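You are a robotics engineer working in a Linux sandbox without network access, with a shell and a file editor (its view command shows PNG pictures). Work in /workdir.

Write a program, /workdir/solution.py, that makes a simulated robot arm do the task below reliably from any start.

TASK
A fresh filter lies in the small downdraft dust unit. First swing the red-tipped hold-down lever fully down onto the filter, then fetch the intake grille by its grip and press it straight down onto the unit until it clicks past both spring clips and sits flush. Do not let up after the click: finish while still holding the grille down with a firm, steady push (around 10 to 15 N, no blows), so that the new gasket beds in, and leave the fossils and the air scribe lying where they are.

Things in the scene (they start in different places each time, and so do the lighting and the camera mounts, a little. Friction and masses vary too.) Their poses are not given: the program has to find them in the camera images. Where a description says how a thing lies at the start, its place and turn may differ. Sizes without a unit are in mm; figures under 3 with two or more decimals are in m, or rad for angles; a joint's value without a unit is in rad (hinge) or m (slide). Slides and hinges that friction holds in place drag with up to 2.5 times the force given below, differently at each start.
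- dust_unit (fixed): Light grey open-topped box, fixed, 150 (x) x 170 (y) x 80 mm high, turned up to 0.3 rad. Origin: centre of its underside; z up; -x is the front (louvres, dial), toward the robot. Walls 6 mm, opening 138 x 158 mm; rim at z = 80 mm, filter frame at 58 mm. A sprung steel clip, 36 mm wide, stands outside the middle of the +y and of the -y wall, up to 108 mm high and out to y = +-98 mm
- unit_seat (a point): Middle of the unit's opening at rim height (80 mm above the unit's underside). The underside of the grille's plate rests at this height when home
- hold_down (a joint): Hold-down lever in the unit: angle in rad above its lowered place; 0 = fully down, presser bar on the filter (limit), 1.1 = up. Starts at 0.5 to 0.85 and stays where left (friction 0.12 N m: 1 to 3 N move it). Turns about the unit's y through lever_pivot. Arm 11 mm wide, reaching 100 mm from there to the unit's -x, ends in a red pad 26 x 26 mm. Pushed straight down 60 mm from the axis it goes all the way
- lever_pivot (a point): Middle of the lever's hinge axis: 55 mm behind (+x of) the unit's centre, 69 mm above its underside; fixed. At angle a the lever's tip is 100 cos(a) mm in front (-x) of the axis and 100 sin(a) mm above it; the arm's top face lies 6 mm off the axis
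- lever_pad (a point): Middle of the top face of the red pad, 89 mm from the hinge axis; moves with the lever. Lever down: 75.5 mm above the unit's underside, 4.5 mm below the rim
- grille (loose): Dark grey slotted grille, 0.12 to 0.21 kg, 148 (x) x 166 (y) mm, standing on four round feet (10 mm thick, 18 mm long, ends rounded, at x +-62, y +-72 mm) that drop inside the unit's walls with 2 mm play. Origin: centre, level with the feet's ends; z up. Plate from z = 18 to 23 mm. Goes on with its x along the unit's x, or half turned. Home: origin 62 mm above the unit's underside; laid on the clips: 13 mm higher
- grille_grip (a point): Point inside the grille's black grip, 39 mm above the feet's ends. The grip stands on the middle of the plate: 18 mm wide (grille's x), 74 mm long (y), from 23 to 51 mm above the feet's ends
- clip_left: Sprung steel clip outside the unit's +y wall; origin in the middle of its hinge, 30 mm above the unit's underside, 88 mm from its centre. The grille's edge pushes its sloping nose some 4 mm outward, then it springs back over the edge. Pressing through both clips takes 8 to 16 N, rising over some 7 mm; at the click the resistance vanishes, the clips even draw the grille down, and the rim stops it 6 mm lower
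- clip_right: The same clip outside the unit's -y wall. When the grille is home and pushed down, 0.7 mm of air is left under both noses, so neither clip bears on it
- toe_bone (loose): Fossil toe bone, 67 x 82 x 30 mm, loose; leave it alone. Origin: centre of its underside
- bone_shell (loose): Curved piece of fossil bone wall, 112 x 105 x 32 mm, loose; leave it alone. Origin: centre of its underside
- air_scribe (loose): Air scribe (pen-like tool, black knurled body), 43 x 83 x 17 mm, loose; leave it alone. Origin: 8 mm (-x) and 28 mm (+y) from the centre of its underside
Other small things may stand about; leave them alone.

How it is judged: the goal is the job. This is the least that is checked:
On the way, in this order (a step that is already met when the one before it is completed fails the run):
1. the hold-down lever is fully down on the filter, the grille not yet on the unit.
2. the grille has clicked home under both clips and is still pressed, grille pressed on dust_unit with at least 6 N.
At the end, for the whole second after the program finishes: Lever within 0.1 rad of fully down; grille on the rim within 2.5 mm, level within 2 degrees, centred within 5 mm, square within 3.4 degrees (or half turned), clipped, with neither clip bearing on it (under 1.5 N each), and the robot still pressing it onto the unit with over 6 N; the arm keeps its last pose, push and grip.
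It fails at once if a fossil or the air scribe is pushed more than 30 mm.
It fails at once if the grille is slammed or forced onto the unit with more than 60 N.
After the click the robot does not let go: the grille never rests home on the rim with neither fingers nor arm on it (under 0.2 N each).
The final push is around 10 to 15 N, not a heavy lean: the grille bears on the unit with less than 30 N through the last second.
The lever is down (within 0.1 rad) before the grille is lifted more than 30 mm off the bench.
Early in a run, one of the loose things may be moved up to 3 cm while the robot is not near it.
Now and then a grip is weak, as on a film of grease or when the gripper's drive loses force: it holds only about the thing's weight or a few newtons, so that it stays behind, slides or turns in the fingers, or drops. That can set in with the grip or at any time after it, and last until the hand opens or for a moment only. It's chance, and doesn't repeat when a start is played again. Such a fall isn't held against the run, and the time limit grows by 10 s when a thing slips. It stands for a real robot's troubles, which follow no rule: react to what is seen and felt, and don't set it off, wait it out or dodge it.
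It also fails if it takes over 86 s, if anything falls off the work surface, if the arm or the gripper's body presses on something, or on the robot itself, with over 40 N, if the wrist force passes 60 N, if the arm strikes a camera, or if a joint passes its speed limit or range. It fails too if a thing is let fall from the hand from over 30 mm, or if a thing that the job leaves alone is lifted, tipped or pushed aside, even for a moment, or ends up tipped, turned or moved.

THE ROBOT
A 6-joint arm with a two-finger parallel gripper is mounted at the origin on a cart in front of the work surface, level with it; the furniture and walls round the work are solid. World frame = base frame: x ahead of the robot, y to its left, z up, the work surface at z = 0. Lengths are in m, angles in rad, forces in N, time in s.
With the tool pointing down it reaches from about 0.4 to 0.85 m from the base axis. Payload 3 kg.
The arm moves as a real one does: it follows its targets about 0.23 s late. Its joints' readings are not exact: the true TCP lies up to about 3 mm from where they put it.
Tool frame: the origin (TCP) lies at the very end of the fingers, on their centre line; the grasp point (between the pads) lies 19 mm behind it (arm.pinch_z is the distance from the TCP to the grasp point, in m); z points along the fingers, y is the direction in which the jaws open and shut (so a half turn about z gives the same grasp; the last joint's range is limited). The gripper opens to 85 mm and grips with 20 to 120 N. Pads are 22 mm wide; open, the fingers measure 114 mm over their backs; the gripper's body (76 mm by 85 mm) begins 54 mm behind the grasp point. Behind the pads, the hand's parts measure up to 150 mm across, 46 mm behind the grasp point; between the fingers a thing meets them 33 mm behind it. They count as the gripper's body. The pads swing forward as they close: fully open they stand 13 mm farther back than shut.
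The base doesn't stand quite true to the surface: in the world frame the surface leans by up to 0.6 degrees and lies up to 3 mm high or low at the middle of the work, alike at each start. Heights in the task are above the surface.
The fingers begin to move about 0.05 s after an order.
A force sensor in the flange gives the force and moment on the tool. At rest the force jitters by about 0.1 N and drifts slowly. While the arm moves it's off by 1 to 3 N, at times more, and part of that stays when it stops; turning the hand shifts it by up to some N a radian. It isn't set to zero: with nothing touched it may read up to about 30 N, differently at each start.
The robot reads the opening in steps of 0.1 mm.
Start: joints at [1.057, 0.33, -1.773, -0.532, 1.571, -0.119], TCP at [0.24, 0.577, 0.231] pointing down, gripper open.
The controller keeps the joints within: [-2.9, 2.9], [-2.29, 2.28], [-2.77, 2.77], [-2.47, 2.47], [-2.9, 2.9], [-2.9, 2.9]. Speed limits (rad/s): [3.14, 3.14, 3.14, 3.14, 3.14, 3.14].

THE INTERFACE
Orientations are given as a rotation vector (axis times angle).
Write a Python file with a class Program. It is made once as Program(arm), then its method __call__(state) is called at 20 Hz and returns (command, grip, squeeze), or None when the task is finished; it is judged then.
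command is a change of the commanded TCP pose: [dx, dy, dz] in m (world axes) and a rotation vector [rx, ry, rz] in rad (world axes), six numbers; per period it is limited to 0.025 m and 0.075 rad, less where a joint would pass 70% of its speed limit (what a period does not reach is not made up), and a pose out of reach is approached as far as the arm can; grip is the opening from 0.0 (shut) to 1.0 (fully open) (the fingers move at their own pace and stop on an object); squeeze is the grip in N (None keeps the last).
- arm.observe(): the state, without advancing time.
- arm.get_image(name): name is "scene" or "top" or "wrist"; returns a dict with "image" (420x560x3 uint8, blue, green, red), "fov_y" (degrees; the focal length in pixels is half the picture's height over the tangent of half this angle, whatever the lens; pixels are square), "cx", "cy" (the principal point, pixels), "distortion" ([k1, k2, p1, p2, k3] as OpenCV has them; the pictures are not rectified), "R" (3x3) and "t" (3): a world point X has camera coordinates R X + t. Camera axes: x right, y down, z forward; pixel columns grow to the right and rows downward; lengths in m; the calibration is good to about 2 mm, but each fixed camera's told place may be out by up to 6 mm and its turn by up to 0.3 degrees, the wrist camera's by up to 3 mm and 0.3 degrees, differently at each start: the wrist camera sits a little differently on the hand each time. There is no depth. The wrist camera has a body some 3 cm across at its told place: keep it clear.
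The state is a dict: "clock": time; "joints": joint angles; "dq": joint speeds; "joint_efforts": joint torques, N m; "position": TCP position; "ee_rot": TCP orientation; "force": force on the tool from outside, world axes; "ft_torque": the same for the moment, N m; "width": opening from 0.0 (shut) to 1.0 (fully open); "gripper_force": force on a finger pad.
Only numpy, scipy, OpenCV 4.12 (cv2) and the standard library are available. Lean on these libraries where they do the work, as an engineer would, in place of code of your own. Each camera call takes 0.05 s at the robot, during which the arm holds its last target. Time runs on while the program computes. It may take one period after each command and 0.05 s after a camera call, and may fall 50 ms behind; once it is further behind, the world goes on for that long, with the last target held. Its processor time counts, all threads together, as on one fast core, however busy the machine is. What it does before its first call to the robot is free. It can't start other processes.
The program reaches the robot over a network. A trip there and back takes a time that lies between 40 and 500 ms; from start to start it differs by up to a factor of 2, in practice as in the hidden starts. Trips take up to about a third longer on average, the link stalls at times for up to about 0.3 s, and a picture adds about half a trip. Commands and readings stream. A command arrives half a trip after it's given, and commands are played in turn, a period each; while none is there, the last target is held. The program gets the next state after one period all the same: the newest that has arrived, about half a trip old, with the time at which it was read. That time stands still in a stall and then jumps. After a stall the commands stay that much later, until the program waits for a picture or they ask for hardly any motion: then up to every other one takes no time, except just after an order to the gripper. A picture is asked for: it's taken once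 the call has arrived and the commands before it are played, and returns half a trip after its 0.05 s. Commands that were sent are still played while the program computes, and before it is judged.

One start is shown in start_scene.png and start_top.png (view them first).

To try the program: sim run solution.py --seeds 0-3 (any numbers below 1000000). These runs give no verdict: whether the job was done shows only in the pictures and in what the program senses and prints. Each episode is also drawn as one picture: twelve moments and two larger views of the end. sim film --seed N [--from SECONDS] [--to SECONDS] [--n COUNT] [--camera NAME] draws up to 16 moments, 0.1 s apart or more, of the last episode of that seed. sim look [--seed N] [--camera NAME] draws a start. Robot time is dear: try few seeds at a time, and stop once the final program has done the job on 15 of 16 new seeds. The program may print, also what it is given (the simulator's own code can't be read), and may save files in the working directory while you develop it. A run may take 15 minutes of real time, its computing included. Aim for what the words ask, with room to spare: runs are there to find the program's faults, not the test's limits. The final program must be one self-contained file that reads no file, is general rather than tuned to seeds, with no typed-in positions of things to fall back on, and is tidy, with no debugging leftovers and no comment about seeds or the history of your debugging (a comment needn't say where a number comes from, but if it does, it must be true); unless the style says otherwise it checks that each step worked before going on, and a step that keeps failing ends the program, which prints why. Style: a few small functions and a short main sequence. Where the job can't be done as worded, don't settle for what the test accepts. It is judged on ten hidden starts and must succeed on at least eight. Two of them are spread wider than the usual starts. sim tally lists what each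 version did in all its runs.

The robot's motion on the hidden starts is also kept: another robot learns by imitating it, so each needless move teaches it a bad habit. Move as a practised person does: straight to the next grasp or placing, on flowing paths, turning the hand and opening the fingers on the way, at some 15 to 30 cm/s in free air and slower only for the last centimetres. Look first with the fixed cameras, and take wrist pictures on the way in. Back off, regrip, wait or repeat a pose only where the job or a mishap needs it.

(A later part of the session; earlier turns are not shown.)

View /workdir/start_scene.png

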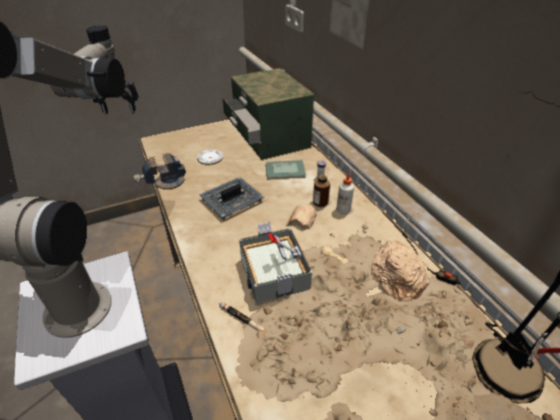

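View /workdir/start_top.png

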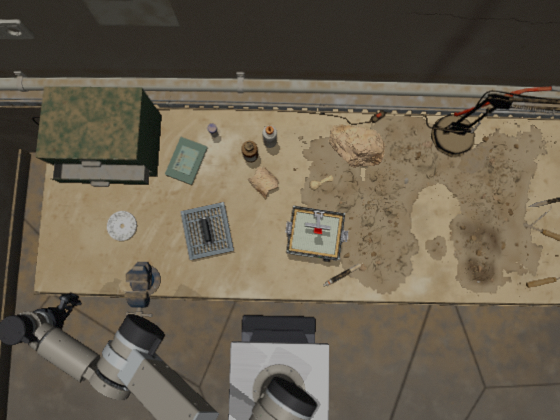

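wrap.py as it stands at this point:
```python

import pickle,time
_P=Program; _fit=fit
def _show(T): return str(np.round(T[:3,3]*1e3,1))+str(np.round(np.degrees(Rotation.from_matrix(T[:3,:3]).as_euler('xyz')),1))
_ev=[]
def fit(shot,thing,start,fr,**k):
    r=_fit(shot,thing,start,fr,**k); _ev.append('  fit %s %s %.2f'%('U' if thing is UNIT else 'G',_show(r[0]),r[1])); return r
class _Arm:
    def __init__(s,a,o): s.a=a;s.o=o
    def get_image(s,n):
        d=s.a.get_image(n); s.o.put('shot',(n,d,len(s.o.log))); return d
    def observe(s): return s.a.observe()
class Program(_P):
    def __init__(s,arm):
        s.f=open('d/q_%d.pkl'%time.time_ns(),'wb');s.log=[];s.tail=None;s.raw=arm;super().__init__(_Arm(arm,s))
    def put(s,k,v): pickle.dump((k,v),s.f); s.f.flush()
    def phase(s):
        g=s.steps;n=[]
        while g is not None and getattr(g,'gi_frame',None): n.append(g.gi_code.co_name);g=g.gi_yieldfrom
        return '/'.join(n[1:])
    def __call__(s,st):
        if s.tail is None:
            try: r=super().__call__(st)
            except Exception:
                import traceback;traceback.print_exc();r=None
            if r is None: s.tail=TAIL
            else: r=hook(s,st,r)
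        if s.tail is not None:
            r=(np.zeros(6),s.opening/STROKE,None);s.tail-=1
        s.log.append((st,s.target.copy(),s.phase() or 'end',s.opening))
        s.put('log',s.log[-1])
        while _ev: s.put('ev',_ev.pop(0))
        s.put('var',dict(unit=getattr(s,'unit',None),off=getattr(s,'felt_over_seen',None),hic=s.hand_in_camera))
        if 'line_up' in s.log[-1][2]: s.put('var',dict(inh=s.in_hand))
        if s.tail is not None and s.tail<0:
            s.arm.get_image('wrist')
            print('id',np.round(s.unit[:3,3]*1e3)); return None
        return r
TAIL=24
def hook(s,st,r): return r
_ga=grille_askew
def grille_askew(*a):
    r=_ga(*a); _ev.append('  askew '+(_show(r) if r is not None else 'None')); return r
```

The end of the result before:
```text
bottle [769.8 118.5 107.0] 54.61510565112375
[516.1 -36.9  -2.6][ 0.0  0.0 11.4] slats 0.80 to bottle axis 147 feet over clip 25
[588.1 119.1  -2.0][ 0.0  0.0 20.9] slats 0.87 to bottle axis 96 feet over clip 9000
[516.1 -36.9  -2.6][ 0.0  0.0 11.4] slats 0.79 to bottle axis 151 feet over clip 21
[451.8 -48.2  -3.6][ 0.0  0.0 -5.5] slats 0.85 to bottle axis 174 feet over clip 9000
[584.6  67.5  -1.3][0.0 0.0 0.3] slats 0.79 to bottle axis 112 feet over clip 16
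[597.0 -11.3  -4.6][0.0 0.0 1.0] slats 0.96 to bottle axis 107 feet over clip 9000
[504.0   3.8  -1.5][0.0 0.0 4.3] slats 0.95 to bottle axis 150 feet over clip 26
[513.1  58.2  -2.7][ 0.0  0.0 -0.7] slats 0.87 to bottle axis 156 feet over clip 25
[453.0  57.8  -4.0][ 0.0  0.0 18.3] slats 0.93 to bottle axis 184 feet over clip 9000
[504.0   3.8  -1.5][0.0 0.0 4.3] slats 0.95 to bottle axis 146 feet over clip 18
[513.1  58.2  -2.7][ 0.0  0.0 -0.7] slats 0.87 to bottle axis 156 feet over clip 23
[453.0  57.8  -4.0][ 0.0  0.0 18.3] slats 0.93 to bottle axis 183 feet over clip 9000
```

```bash
cd /workdir; cat solution.py; awk 'length>110' solution.py
```

```text
"""Swing the dust unit's hold-down lever down, then click the grille home and keep it pressed.

Poses are 4 x 4 matrices in the world frame; lengths in m, forces in N. Steps that move the
robot are generators that yield one command per control period.
"""
from collections import deque

import cv2
import numpy as np
from scipy.interpolate import BSpline
from scipy.optimize import differential_evolution, least_squares
from scipy.spatial.transform import Rotation

DT = 0.05
SPEED, ACCELERATION = 0.28, 0.9
TURN_RADIUS = 0.21      # path length that one radian of hand turn counts for
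SQUEEZE = 22.0          # light, so that the grille can settle flat in the fingers
STROKE = 0.085          # full opening of the gripper
OPENING = 0.045         # opening on the way to the grip
TRIES = 4
PUSH, PUSH_SLACK = 13.7, 2.5    # grille on unit: the final push plus the grille's weight
STIFFNESS = 18e3        # N/m, of the arm leaning on the unit

# Heights above the unit's underside.
PAD_DOWN = 0.0755
GRILLE_HOME = 0.062
PLATE_TOP = 0.023       # above the ends of the grille's feet

# Each thing: half size and height of its outline, how much darker than the bench its border
# is at least (log), and its looks from above as nested rectangles (half size, blue-green-red).
BENCH = (100, 135, 155)
UNIT = dict(half=(0.075, 0.085), top=0.0775, darker=0.1, looks=[
    ((0.079, 0.089), BENCH), ((0.075, 0.085), (55, 55, 55)), ((0.067, 0.077), (70, 130, 180)),
    ((0.059, 0.069), (150, 160, 160)), ((0.012, 0.012), (30, 30, 160))])
GRILLE = dict(half=(0.074, 0.083), top=0.0215, darker=-np.inf, looks=[
    ((0.084, 0.093), BENCH), ((0.074, 0.083), (90, 88, 85)), ((0.012, 0.039), (25, 25, 25))])

# Freedoms of a fitted pose, out of x, y, z and the turns about them.
LEVEL, IN_JAWS, FREE = [0, 1, 2, 5], [0, 1, 2, 3, 5], [0, 1, 2, 3, 4, 5]


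class Failure(Exception):
    """The job cannot go on."""


class Mishap(Exception):
    """The grille has to be fetched again."""


# ---------------------------------------------------------------- geometry

def pose(xyz=(0, 0, 0), rotvec=(0, 0, 0)):
    """A pose, or a stack of them, from position and rotation vector."""
    out = np.tile(np.eye(4), np.shape(rotvec)[:-1] + (1, 1))
    out[..., :3, :3] = Rotation.from_rotvec(np.array(rotvec, float)).as_matrix()
    out[..., :3, 3] = xyz
    return out


def turn(angle):
    return pose(rotvec=(0, 0, angle))


def hand_at(x, y, z):
    """Hand pose in a thing's frame: fingers down, jaws along its x, camera on its +y side."""
    return pose((x, y, z), np.pi * np.sqrt([0.5, 0.5, 0]))


def at_height(frame, z):
    out = frame.copy()
    out[2, 3] = z
    return out


def raised(frame, dz):
    return at_height(frame, frame[2, 3] + dz)


def yaw(frame):
    return np.arctan2(frame[1, 0], frame[0, 0])


def tilt(frame):
    return np.arccos(min(abs(frame[2, 2]), 1.0))


def levelled(frame):
    return pose(frame[:3, 3], (0, 0, yaw(frame)))


def difference(a, b):
    """Shift and rotation vector, in world axes, that take pose a to pose b."""
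    return np.r_[b[:3, 3] - a[:3, 3], Rotation.from_matrix(b[:3, :3] @ a[:3, :3].T).as_rotvec()]


def displaced(frame, step):
    out = pose(rotvec=step[3:]) @ frame
    out[:3, 3] = frame[:3, 3] + step[:3]
    return out


def path(poses, end_speed):
    """One pose per period along a smooth curve that has the given poses as its control polygon."""
    control = np.array([difference(poses[0], p) for p in poses])
    degree = min(2, len(poses) - 1)
    knots = np.pad(np.linspace(0, 1, len(poses) - degree + 1), degree, "edge")
    curve = BSpline(knots, control, degree)(np.linspace(0, 1, 200))
    pieces = np.diff(curve, axis=0) * np.repeat([1, TURN_RADIUS], 3)
    length = np.r_[0, np.cumsum(np.linalg.norm(pieces, axis=1))]
    done = speed = 0.0
    while done < length[-1]:
        braking = np.sqrt(end_speed ** 2 + ACCELERATION * (length[-1] - done))
        speed = min(SPEED, speed + ACCELERATION * DT, braking)
        done += speed * DT
        yield displaced(poses[0], np.array([np.interp(done, length, c) for c in curve.T]))


def swing_point(angle):
    """Hand pose in the unit's frame with the shut fingers' front edge on the lever's pad."""
    radius, face, finger = 0.091, 0.0065, 0.007
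    return hand_at(0.055 - radius * np.cos(angle) + face * np.sin(angle) + finger, 0,
                   0.069 + radius * np.sin(angle) + face * np.cos(angle))


def handy_side(grille, unit):
    """Of the grille's two equal poses, the one needing least hand turn within the last joint's range."""
    bearing = np.arctan2(grille[1, 3], grille[0, 3])
    middle = min(yaw(unit), bearing - 0.55)
    return grille if np.cos(yaw(grille) - middle) >= 0 else grille @ turn(np.pi)


# ---------------------------------------------------------------- vision

def extrinsics(shot):
    return np.vstack([np.column_stack([shot["R"], shot["t"]]), [0, 0, 0, 1]])


def focal(shot):
    return shot["image"].shape[0] / 2 / np.tan(np.radians(shot["fov_y"]) / 2)


def project(shot, frame, points):
    """Pixels of points given in a frame, with the lens's radial distortion."""
    to_camera = extrinsics(shot) @ frame
    seen = points @ to_camera[..., :3, :3].swapaxes(-1, -2) + to_camera[..., None, :3, 3]
    ray = seen[..., :2] / np.maximum(seen[..., 2:], 1e-3)
    r2 = np.minimum((ray ** 2).sum(-1, keepdims=True), 2.0)
    k1, k2, _, _, k3 = shot["distortion"]
    return ray * (1 + r2 * (k1 + r2 * (k2 + r2 * k3))) * focal(shot) + (shot["cx"], shot["cy"])


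def features(image):
    """Log brightness and warmth; the bench is warm in light and shade, the grey parts are not."""
    blue, green, red = cv2.split(np.log(image.astype(np.float32) + 20))
    return np.dstack([green, 2 * (red - blue)])


def grid(half, z, cell):
    x, y = (cell * np.arange(-round(h / cell), round(h / cell) + 1) for h in half)
    return np.dstack(np.meshgrid(x, y, [z], indexing="ij"))


def search(shot, thing, guesses, radius, cell=0.005):
    """Slide the thing's looks over the plane of each guessed pose; return the best pose and score."""
    extent = thing["looks"][0][0]
    spots = np.abs(grid(extent, 0, cell)[..., :2])
    template = np.full(spots.shape[:2] + (3,), BENCH)
    for half, colour in thing["looks"]:
        template[(spots <= half).all(-1)] = colour
    template = features(template)
    distance = (extrinsics(shot) @ guesses[0])[2, 3]
    image = features(cv2.GaussianBlur(shot["image"], None, 0.4 * cell * focal(shot) / distance))
    plane = grid(np.add(extent, radius), thing["top"], cell)
    found = []
    for guess in guesses:
        view = cv2.remap(image, project(shot, guess, plane).astype(np.float32), None,
                         cv2.INTER_LINEAR, borderMode=cv2.BORDER_REPLICATE)
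        _, score, _, (col, row) = cv2.minMaxLoc(cv2.matchTemplate(view, template, cv2.TM_CCOEFF_NORMED))
        x, y, _ = plane[row + template.shape[0] // 2, col + template.shape[1] // 2]
        found.append((guess @ pose((x, y, 0)), score))
    return max(found, key=lambda f: f[1])


def survey(shot, thing, yaws, least_score, name):
    """Search all of the bench that lies within reach."""
    found, score = search(shot, thing, [pose((0.55, 0.15, 0)) @ turn(a) for a in yaws], 0.42)
    if score < least_score:
        raise Failure(f"the top camera does not show the {name}")
    return found


def survey_unit(shot):
    return survey(shot, UNIT, np.arange(-0.6, 0.61, 0.1), 0.33, "unit")


def survey_grille(shot):
    return survey(shot, GRILLE, np.arange(0, np.pi, 0.15), 0.53, "grille")


def outline(thing):
    """Points on the four sides of the thing's top, clear of corners and clips, and their tangents."""
    (hx, hy), count = thing["half"], 32
    y = np.linspace(-hy + 0.008, hy - 0.008, count)
    x = np.outer((-1, 1), np.linspace(0.026, hx - 0.008, count // 2)).ravel()
    sides = [(-hx, y), (hx, y), (x, -hy), (x, hy)]
    points = np.vstack([np.column_stack(np.broadcast_arrays(*side, thing["top"])) for side in sides])
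    return points, np.repeat([(0, 1, 0), (0, -1, 0), (-1, 0, 0), (1, 0, 0)], count, axis=0)


def profiles(channel, pixels, across, steps):
    lines = pixels[:, None] + np.reshape(steps, (-1, 1)) * across[:, None]
    return cv2.remap(channel, lines.astype(np.float32), None, cv2.INTER_CUBIC,
                     borderMode=cv2.BORDER_REPLICATE)


def steepest_rise(channel, pixels, across, reach):
    """Offset and size of the steepest rise of a channel along a short line through each pixel."""
    steps = np.arange(-reach - 1, reach + 1.1, 0.25)
    values = profiles(channel, pixels, across, steps)
    rise = values[:, 8:] - values[:, :-8]
    return steps[4:-4][rise.argmax(1)], rise.max(1)


def fit(shot, thing, start, freedoms, reaches=(20, 10, 4, 2, 2)):
    """Fit the outline to grey-to-warm edges.

    Returns the pose and the share that fits of the worst of three sides: the fingers may hide one end.
    """
    points, tangents = outline(thing)
    image = cv2.GaussianBlur(shot["image"].astype(np.float32), None, 0.8)
    brightness, warmth = cv2.split(features(image))
    red_over_blue = image[..., 2] - image[..., 0]

    def moved(values):
        return start @ pose(*np.split(values @ np.eye(6)[freedoms], 2))

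    def misses(values):
        return ((project(shot, moved(values), points) - edge) * across).sum(1) * used

    values = np.zeros(len(freedoms))
    for reach in reaches:
        pixels = project(shot, moved(values), points)
        along = project(shot, moved(values), points + 0.001 * tangents) - pixels
        across = along[:, ::-1] * (1, -1) / np.linalg.norm(along, axis=1, keepdims=True)
        offset, rise = steepest_rise(warmth, pixels, across, reach)
        if reach <= 2:  # a linear channel does not pull the edge toward its darker side
            offset, _ = steepest_rise(red_over_blue, pixels, across, reach)
        edge = pixels + offset[:, None] * across
        inside, outside = profiles(brightness, edge, across, (-5, 5)).T
        in_view = ((pixels > 2) & (pixels < np.array(warmth.shape[::-1]) - 3)).all(1)
        used = in_view & (rise > 0.12) & (outside - inside > thing["darker"])
        if used.sum() < 20:
            return start, 0.0
        values = least_squares(misses, values, loss="cauchy", f_scale=reach / 4,
                               x_scale=0.01, max_nfev=15).x
    shares = (used & (np.abs(misses(values)) < 1)).reshape(4, -1).mean(1)
    return moved(values), min(shares[0], shares[1], shares[2:].max())


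def best_fit(shot, thing, starts, freedoms):
    """Try starting poses until the outline fits well; None if it fits from none of them."""
    best, best_share = None, 0.3
    for start in starts:
        found, share = fit(shot, thing, start, freedoms)
        if share > best_share and np.linalg.norm(found[:3, 3] - start[:3, 3]) < 0.018:
            best, best_share = found, share
        if best_share > 0.55:
            break
    if best is not None and freedoms != LEVEL and tilt(best) < np.radians(1.5):  # too little to tell
        best, _ = fit(shot, thing, levelled(best), LEVEL, reaches=(4, 2, 2))
    return best


def around(frame, step):
    """The pose itself, then its neighbours in its own plane."""
    return [frame @ pose((x, y, 0)) for x in (0, -step, step) for y in (0, -step, step)]


def grille_pattern():
    """Pairs of points, the first darker or greyer than the second: across the outline, and within it."""
    edge, tangents = outline(GRILLE)
    outward = np.cross((0, 0, 1), tangents) * np.resize([0.003, 0.001], (len(edge), 1))
    slats = [[(x, y, 0.022), (x + to_slot, y, 0.022)]
             for y in (-0.064, -0.052, -0.03, -0.01, 0.01, 0.03, 0.052, 0.064)
             for x in 0.0115 * np.arange(-4, 5) if abs(x) > 0.02 or abs(y) > 0.045
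             for to_slot in (-0.00575, 0.00575)]
    grip = [[(0, y, 0.05), (x, y, 0.022)] for y in np.linspace(-0.03, 0.03, 12) for x in (-0.023, 0.023)]
    return np.stack([edge - outward, edge + outward], axis=1), np.array(slats + grip)


def shading(shot):
    return cv2.GaussianBlur(features(shot["image"]).sum(-1), None, 1.0)


def agreement(shot, shade, frames, pairs):
    """For each of a stack of poses, how well the picture bears out the pairs, from -1 to 1."""
    pixels = project(shot, frames, pairs.reshape(-1, 3)).astype(np.float32)
    seen = cv2.remap(shade, pixels, None, cv2.INTER_LINEAR, borderMode=cv2.BORDER_REPLICATE)
    return np.tanh(4 * (seen[:, 1::2] - seen[:, ::2])).mean(1)


def shows_slats(shot, grille):
    return agreement(shot, shading(shot), grille[None], grille_pattern()[1])[0] > 0.45


def grille_on_bench(shot, guess):
    """The grille standing on its feet near the guess, or None."""
    rough, _ = search(shot, GRILLE, [guess @ turn(a) for a in np.arange(-0.7, 0.71, 0.1)], 0.08)
    grille = best_fit(shot, GRILLE, [rough], FREE)
    return grille if grille is not None and tilt(grille) < 0.05 and shows_slats(shot, grille) else None


def grille_askew(shot, guess):
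    """The grille leaning or lying on something near the guess, found by its whole pattern, or None."""
    shade, pairs = shading(shot), np.concatenate(grille_pattern())
    slopes = [(0, 0), (0.5, 0), (-0.5, 0), (0, 0.5), (0, -0.5)]
    starts = [search(shot, GRILLE, [guess @ pose((0, 0, z), (*slope, a))], 0.1)[0]
              for z in (0.01, 0.045, 0.08) for slope in slopes for a in np.arange(-0.9, 0.91, 0.15)]
    best = differential_evolution(
        lambda v: -agreement(shot, shade, guess @ pose(v[:3].T, v[3:].T), pairs),
        bounds=[(-0.14, 0.14)] * 2 + [(-0.01, 0.11)] + [(-0.9, 0.9)] * 2 + [(-1.1, 1.1)],
        init=[difference(np.eye(4), np.linalg.inv(guess) @ start) for start in starts],
        strategy="randtobest1bin", recombination=0.9, maxiter=120, polish=False,
        vectorized=True, updating="deferred").x
    grille = guess @ pose(best[:3], best[3:])
    return grille if shows_slats(shot, grille) else None


# ---------------------------------------------------------------- the job

class Program:
    def __init__(self, arm):
        self.arm = arm
        self.opening = STROKE
        self.forces = deque(maxlen=5)
        self.steps = self.job()

    def __call__(self, state):
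        self.state = state
        self.hand = pose(state["position"], state["ee_rot"])
        self.forces.append(state["force"][2])
        try:
            return next(self.steps), self.opening / STROKE, SQUEEZE
        except StopIteration:
            print("Done: the grille is home and pressed.")
        except Failure as why:
            print("Gave up:", why)
        return None

    def job(self):
        self.start = self.target = self.hand
        self.hand_in_camera = extrinsics(self.arm.get_image("wrist")) @ self.hand
        shot = self.arm.get_image("top")
        self.unit, self.last_known = survey_unit(shot), survey_grille(shot)
        yield from self.lower_lever()
        view_height = 0.13
        for _ in range(TRIES):
            try:
                grille, clearance = yield from self.find_grille(self.last_known, view_height)
                yield from self.grasp(grille, clearance)
                yield from self.carry()
                yield from self.seat()
                return
            except Mishap as why:
                print("Fetching the grille again:", why)
                view_height = 0.2
        raise Failure(f"the grille is not home after {TRIES} tries")

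    # Moving and sensing

    def command(self, target):
        step, self.target = difference(self.target, target), target
        return step

    def glide(self, *poses, end_speed=0.0):
        for target in path([self.target, *poses], end_speed):
            yield self.command(target)

    def hold(self, seconds):
        for _ in range(round(seconds / DT)):
            yield np.zeros(6)

    def sink(self, speed, floor):
        """A step down. A floor just under the arm's last known place limits the force, however late that is known."""
        z = self.target[2, 3]
        return self.command(at_height(self.target, min(z, max(z - speed * DT, floor))))

    def zero_sensor(self):
        self.unloaded = np.median(self.forces)

    def push(self):
        return self.forces[-1] - self.unloaded

    def gap(self):
        return self.state["width"] * STROKE

    def check_hold(self):
        if self.gap() < 0.012:
            raise Mishap("it is not in the fingers")
        self.last_known = self.hand @ self.in_hand

    # The lever

    def look_at_unit(self):
        for _ in range(3):
            unit = best_fit(self.arm.get_image("wrist"), UNIT, around(self.unit, 0.015), LEVEL)
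            if unit is not None:
                self.unit = unit
                return
        raise Failure("the wrist camera does not show the unit")

    def lower_lever(self):
        """Swing the lever down by its pad and feel for its stop."""
        self.opening = 0.0
        view = self.unit @ hand_at(0.025, 0, 0.185)
        yield from self.glide(at_height(view, self.target[2, 3] - 0.02), view)
        yield from self.hold(0.1)
        self.look_at_unit()
        self.zero_sensor()
        yield from self.glide(*(self.unit @ swing_point(a) for a in np.linspace(0.95, 0.04, 6)))
        self.look_at_unit()  # from where the grille will be put on, so the arm's errors cancel
        stop = self.unit[2, 3] + PAD_DOWN
        for _ in range(round(10 / DT)):
            yield self.sink(0.004, self.hand[2, 3] - 0.0018)
            self.felt_over_seen = self.hand[2, 3] - stop
            if self.push() > 8 and abs(self.felt_over_seen) < 0.006:
                return
            if self.push() > 25 or self.felt_over_seen < -0.008:
                break
        raise Failure("the lever's stop is not felt where it should be")

    # Fetching the grille

    def move_over(self, goal, opening):
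        """Rise, cross to the goal, and set the fingers once they are above the rim."""
        top = at_height(self.target, max(self.target[2, 3], goal[2, 3] + 0.015))
        lead = displaced(top, 0.25 * difference(top, at_height(goal, top[2, 3])))
        for command in self.glide(top, lead, goal):
            if self.target[2, 3] > self.unit[2, 3] + 0.11:
                self.opening = opening
            yield command

    def find_grille(self, guess, view_height):
        """Return the grille's pose, and how far above its plate the fingertips should stay."""
        for _ in range(2):
            guess = handy_side(at_height(levelled(guess), self.unit[2, 3]), self.unit)
            yield from self.move_over(guess @ hand_at(0, 0, view_height), OPENING)
            shot = self.arm.get_image("wrist")
            for finder, clearance in ((grille_on_bench, 0.0015), (grille_askew, 0.004)):
                grille = finder(shot, guess)
                if grille is not None:
                    return grille, clearance
            yield from self.move_over(self.start, OPENING)  # out of the top camera's way
            guess, view_height = survey_grille(self.arm.get_image("top")), 0.2
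        raise Failure("the wrist camera does not show the grille")

    def grasp(self, grille, clearance):
        """Take the grip with the fingertips just above the plate; grip anew if the hold is weak."""
        grip = raised(grille @ hand_at(0, 0, PLATE_TOP + clearance), self.felt_over_seen)
        self.in_hand, self.last_known = np.linalg.inv(grip) @ grille, grille
        yield from self.glide(grip @ pose((0, 0, -0.06)), grip @ pose((0, 0, -0.03)), grip)
        for _ in range(3):
            yield from self.hold(0.25)
            self.opening = 0.0
            for tick in range(round(1.1 / DT)):
                yield np.zeros(6)
                if 0.012 < self.gap() < 0.022 and self.state["gripper_force"] > 0.7 * SQUEEZE:
                    return
            self.opening = OPENING
            self.check_hold()
        raise Mishap("the fingers get no firm hold")

    def seated_hand(self):
        """Where the hand is when the grille, as it sits in the fingers, is home."""
        return self.unit @ pose((0, 0, GRILLE_HOME)) @ np.linalg.inv(self.in_hand)

    def hover(self):
        """Just above the clips, and a little short, so that the grille's edges show against the bench."""
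        return displaced(self.seated_hand(), np.r_[self.unit[:3, :3] @ (0, 0.006, 0.039), 0, 0, 0])

    def carry(self):
        """Lift the grille clear, then turn it on the way to the unit."""
        goal = self.hover()
        top = at_height(levelled(self.target @ self.in_hand) @ hand_at(0, 0, 0), goal[2, 3] + 0.04)
        across = np.r_[goal[:2, 3] - top[:2, 3], 0, 0, 0, 0]
        lead = displaced(top, across * min(0.3, 0.04 / np.linalg.norm(across)))
        late = raised(displaced(goal, -0.15 * across), 0.025)
        for command in self.glide(top, lead, late, goal):
            yield command
            self.check_hold()

    # Pressing it home

    def look_in_hand(self):
        """Measure how the grille sits in the fingers; return its pose, or None if it is not seen."""
        shot = self.arm.get_image("wrist")
        hand = np.linalg.inv(extrinsics(shot)) @ self.hand_in_camera
        starts = [hand @ self.in_hand @ pose((0, along, -down), (turned, 0, 0))
                  for along in (0, -0.012, 0.012) for down in (0, 0.015) for turned in (0, -0.25, 0.25)]
        grille = best_fit(shot, GRILLE, starts, IN_JAWS)
        if grille is not None:
            self.in_hand = np.linalg.inv(hand) @ grille
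        return grille

    def seat(self):
        """Press the grille through the clips and end with a steady push on it."""
        for _ in range(TRIES):
            yield from self.line_up()
            if (yield from self.press_home()):
                return
            print("The grille does not go in; lining it up again.")
            yield from self.glide(raised(self.target, 0.025), self.hover())
            yield from self.hold(0.2)
        raise Failure("the grille does not go into the unit")

    def line_up(self):
        """Bring the feet to just above the rim."""
        for _ in range(3):
            if self.look_in_hand() is not None:
                break
            yield from self.hold(0.1)
            self.check_hold()
        else:
            print("The grille is felt but not seen in the fingers; going by the grasp.")
        home = self.seated_hand()
        for command in self.glide(raised(home, 0.033), raised(home, 0.02), end_speed=0.015):
            yield command
            self.check_hold()
        self.zero_sensor()

    def press_home(self):
        """Return True once the grille is home and pressed, False if it stands on something."""
        for _ in range(TRIES):
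            home = self.seated_hand()[2, 3]
            if not (yield from self.press_through(home)):
                return False
            yield from self.bed_in()
            grille = self.look_in_hand()
            proud = self.hand[2, 3] - home if grille is None else grille[2, 3] - self.unit[2, 3] - GRILLE_HOME
            if proud < 0.0025 and (yield from self.bed_in()):
                return True
        raise Failure("the grille does not click home and take a steady push")

    def press_through(self, home):
        """Sink past the clips to just above the rim; return False if the grille jams above them."""
        end, touched = home - 0.0002, False
        for _ in range(round(5 / DT)):
            self.check_hold()
            height = self.hand[2, 3]
            if height > home + 0.0185 and self.push() < 3.5:
                self.zero_sensor()
            if self.push() > 3.5 and not touched:  # early if the grille has slid down in the fingers
                end, touched = max(end, height - 0.0145), True
            if self.push() > (12 if height > home + 0.0155 else 24):
                return height < end + 0.005
            if height < end + 0.002:
                return True
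            yield self.sink(0.015, max(end, min(height - 0.007, end + 0.010)))
        return False

    def bed_in(self):
        """Bring the push to its set value; return whether it has stayed there."""
        unfelt, calm = deque(maxlen=10), 0
        for _ in range(round(6 / DT)):
            self.check_hold()
            miss = PUSH - self.push()
            calm = calm + 1 if abs(miss) < 1.1 * PUSH_SLACK else 0
            if calm > 8:
                return True
            # Steps that the late readings do not show yet count as taken.
            unfelt.append(0.3 * (miss / STIFFNESS - sum(unfelt)) if abs(miss) > PUSH_SLACK else 0.0)
            yield self.command(raised(self.target, -unfelt[-1]))
        return False
        """A step down. A floor just under the arm's last known place limits the force, however late that is known."""
```

```bash
cd /workdir; python3 - <<'E'
s=open('solution.py').read()
def rep(a,b,n=1):
    global s
    assert s.count(a)==n,a
    s=s.replace(a,b)
rep('"""A step down. A floor just under the arm\'s last known place limits the force, however late that is known."""','"""A step down; a floor just under the arm\'s last reading limits the force despite delays."""')
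rep('def move_over(self, goal, opening):','def move_over(self, goal):')
rep('and set the fingers once','and open the fingers once')
rep('self.opening = opening','self.opening = OPENING')
rep('view_height), OPENING)','view_height))')
rep('self.start, OPENING)','self.start)')
rep('for tick in','for _ in')
rep('print("Done: the grille is home and pressed.")','print(f"Done: the grille is home and bears on the unit with {self.push():.1f} N.")')
rep('''# Heights above the unit's underside.
PAD_DOWN = 0.0755
GRILLE_HOME = 0.062
PLATE_TOP = 0.023       # above the ends of the grille's feet
''','''PAD_DOWN = 0.0755       # top of the lowered lever's pad above the unit's underside
GRILLE_HOME = 0.062     # ends of the seated grille's feet above the unit's underside
PLATE_TOP = 0.023       # top of the grille's plate above the ends of its feet
''')
rep('''        self.forces = deque(maxlen=5)
''','''        self.forces = deque(maxlen=5)   # the latest vertical force readings
        self.unit = None                # the unit's pose
        self.last_known = None          # the grille's pose when it was last seen or felt
        self.in_hand = None             # the grille's pose in the hand's frame
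        self.felt_over_seen = 0.0       # how much higher the fingers feel things than the camera sees them
''')
open('solution.py','w').write(s)
E
sed -i "s/s.put('var',dict(unit/s.unit is not None and s.put('var',dict(unit/" wrap.py
cat solution.py wrap.py > dev.py; sim run dev.py --seeds 20,23,28,29; python3 an.py 4
```

View /workdir/m.png

```text
seed 20: ran (22.62 s, 0.1 s of it while the program computed)
  peaks (forces smoothed over 0.04 s; joint_speed as a share of its limit): {'wrist_N': 26.56, 'joint_speed': 0.46}
  printed:
    Done: the grille is home and bears on the unit with 11.3 N.
    id [511.  62.  -2.]
seed 23: ran (21.77 s, 0.12 s of it while the program computed)
  peaks (forces smoothed over 0.04 s; joint_speed as a share of its limit): {'wrist_N': 24.03, 'joint_speed': 0.35}
  printed:
    Done: the grille is home and bears on the unit with 11.2 N.
    id [452. -49.  -2.]
seed 28: ran (20.44 s, 0.28 s of it while the program computed)
  peaks (forces smoothed over 0.04 s; joint_speed as a share of its limit): {'wrist_N': 27.49, 'joint_speed': 0.31}
  printed:
    Done: the grille is home and bears on the unit with 12.3 N.
    id [440. 172.  -4.]
seed 29: ran (38.09 s, 0.1 s of it while the program computed)
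  peaks (forces smoothed over 0.04 s; joint_speed as a share of its limit): {'wrist_N': 31.21, 'joint_speed': 0.41}
  printed:
    Done: the grille is home and bears on the unit with 11.0 N.
    id [443. -91.  -5.]
seed 20 drawn, picture: /workdir/pics/film_26_20.png
seed 23 drawn, picture: /workdir/pics/film_26_23.png
seed 28 drawn, picture: /workdir/pics/film_26_28.png
seed 29 drawn, picture: /workdir/pics/film_26_29.png
4 run
== d/q_1799217019243668952.pkl unit [443.3 -90.8  -5.3][0.0 0.0 0.7] off 1.2
  fit U [443.8 -90.8  -3.7][0.  0.  0.7] 0.84
  fit U [443.3 -90.8  -5.3][0.  0.  0.7] 0.66
  fit G [423.5 285.9  -2.6][  0.4  -0.3 -57.7] 0.97
  fit G [423.5 285.9  -2.8][  0.    0.  -57.7] 0.97
  fit G [445.2 -63.7 103.1][ 0.3 -0.1  0.1] 0.72
  fit G [445.3 -63.8 103.2][0.  0.  0.1] 0.72
  fit G [443.8 -89.6  58.5][ 0.3 -0.2  0.7] 0.75
  fit G [443.9 -89.6  58.6][0.  0.  0.7] 0.66
  fit G [443.9 -89.6  58.5][ 0.3 -0.   0.7] 0.75
  fit G [443.9 -89.6  58.6][0.  0.  0.7] 0.69
 lower_lever/glide@0.0 lower_lever/hold@3.8 lower_lever/glide@3.8 lower_lever@5.1 find_grille/move_over@8.4 grasp/glide@10.4 grasp/hold@11.8 grasp@12.0 carry@12.6 seat/line_up@15.0 seat/press_home/press_through@15.7 seat/press_home/bed_in@17.9 seat/press_home/press_through@30.4 seat/press_home/bed_in@31.1 end@35.0
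inhand [ 0.0  0.8 25.9][180.0  -0.1  89.8]
maxFz 15.9
34.98 end                cmd 2.23 pos [ 0.8 -0.1  1.8] F [0.2 0.3 1.1] M(Ncm) [-9.6  1.2  0.2] w 17.4 g 29
36.24 end                cmd 2.23 pos [ 0.8 -0.1  1.8] F [0.4 0.1 1.6] M(Ncm) [-4.5  3.1  1.4] w 17.4 g 29
== d/q_1799217019245013516.pkl unit [510.5  62.3  -2.2][0.0 0.0 9.4] off -0.7
  fit U [509.9  61.7  -1.8][0.  0.  9.4] 0.84
  fit U [510.5  62.3  -2.2][0.  0.  9.4] 0.66
  fit G [415.1 237.6  -2.5][ -0.1   0.4 -79. ] 0.81
  fit G [415.2 237.6  -2.5][  0.   0. -79.] 0.81
  fit G [498.4  80.8 103.1][0.1 0.6 6.3] 0.72
  fit G [498.2  80.7 103.2][0.  0.  6.2] 0.66
  fit G [511.3  63.9  59.6][ 0.  -0.1  9.4] 0.69
  fit G [511.3  63.9  59.6][0.  0.  9.4] 0.69
 lower_lever/glide@0.0 lower_lever/hold@3.2 lower_lever/glide@3.3 lower_lever@4.5 find_grille/move_over@7.9 grasp/glide@9.8 grasp/hold@10.9 grasp@11.2 carry@11.7 seat/line_up@13.9 seat/press_home/press_through@14.6 seat/press_home/bed_in@16.6 end@19.6
inhand [ 0.0  0.4 25.4][179.9   0.6  89.9]
maxFz 16.3
19.62 end                cmd -1.65 pos [ 0.5  0.1 -0.2] F [-3.8  0.5 11.3] M(Ncm) [-12.9 -75.7  -1.2] w 17.4 g 30
20.85 end                cmd -1.65 pos [ 0.7  0.0 -0.2] F [-4.4  1.2 15.2] M(Ncm) [-15.0 -68.6   0.6] w 17.4 g 30
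== d/q_1799217019373635994.pkl unit [452.1 -48.7  -1.9][ 0.0  0.0 -4.8] off -2.0
  fit U [451.4 -49.2  -1.9][ 0.   0.  -4.8] 0.91
  fit U [452.1 -48.7  -1.9][ 0.   0.  -4.8] 0.66
  fit G [636.6 218.    0. ][-0.2  0.3 43.2] 0.66
  fit G [6.366e+02 2.180e+02 2.000e-01][ 0.   0.  43.2] 0.66
  fit G [463.8 -27.4 102.7][-0.   0.3 -3.7] 0.72
  fit G [463.7 -27.4 102.7][ 0.   0.  -3.7] 0.72
  fit G [452.7 -47.2  59.8][ 0.2 -0.1 -4.8] 0.72
  fit G [452.7 -47.3  59.9][ 0.   0.  -4.8] 0.72
 lower_lever/glide@0.0 lower_lever/hold@3.4 lower_lever/glide@3.5 lower_lever@4.6 find_grille/move_over@8.1 grasp/glide@10.0 grasp/hold@11.0 grasp@11.3 carry@11.8 seat/line_up@13.9 seat/press_home/press_through@14.6 seat/press_home/bed_in@16.4 end@18.9
inhand [-0.2  0.9 24.6][179.9   0.3  90.1]
maxFz 11.5
18.94 end                cmd -1.52 pos [ 0.3 -0.0 -0.4] F [-4.0  1.1 11.2] M(Ncm) [ -2.1 -42.9  -0.8] w 17.4 g 29
20.14 end                cmd -1.52 pos [ 0.3 -0.0 -0.4] F [-3.7  1.2 11.3] M(Ncm) [ -2.1 -36.1  -0.7] w 17.4 g 29
== d/q_1799217019395366583.pkl unit [440.1 171.5  -4.3][ 0.0  0.0 -7.6] off 1.4
  fit U [439.7 172.   -4.5][ 0.   0.  -7.5] 0.78
  fit U [440.1 171.5  -4.3][ 0.   0.  -7.6] 0.66
  fit G [500.1 469.7  -3.4][-0.2 -0.2 69.7] 0.78
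  fit G [500.1 469.7  -3.3][ 0.   0.  69.7] 0.78
  fit G [440.3 196.3 100.2][-0.9  0.5 -5.2] 0.62
  fit G [440.3 196.6  99.7][ 0.   0.  -5.3] 0.50
  fit G [440.9 172.9  57.1][ 0.4 -0.  -7.5] 0.66
  fit G [440.9 172.7  57.3][ 0.   0.  -7.5] 0.66
 lower_lever/glide@0.0 lower_lever/hold@2.6 lower_lever/glide@2.7 lower_lever@3.9 find_grille/move_over@5.9 grasp/glide@7.9 grasp/hold@9.0 grasp@9.2 carry@9.7 seat/line_up@12.0 seat/press_home/press_through@12.6 seat/press_home/bed_in@14.5 end@17.6
inhand [-0.9 -0.8 27.2][-179.9    0.5   90.0]
maxFz 12.7
17.56 end                cmd -1.54 pos [ 0.1  0.2 -0.9] F [-3.6 -1.1 12.3] M(Ncm) [ 36.2 -54.5  -0.7] w 17.5 g 30
18.73 end                cmd -1.54 pos [ 0.1  0.2 -0.9] F [-3.5 -1.3 12.3] M(Ncm) [ 40.5 -52.6   0.2] w 17.5 g 30
```

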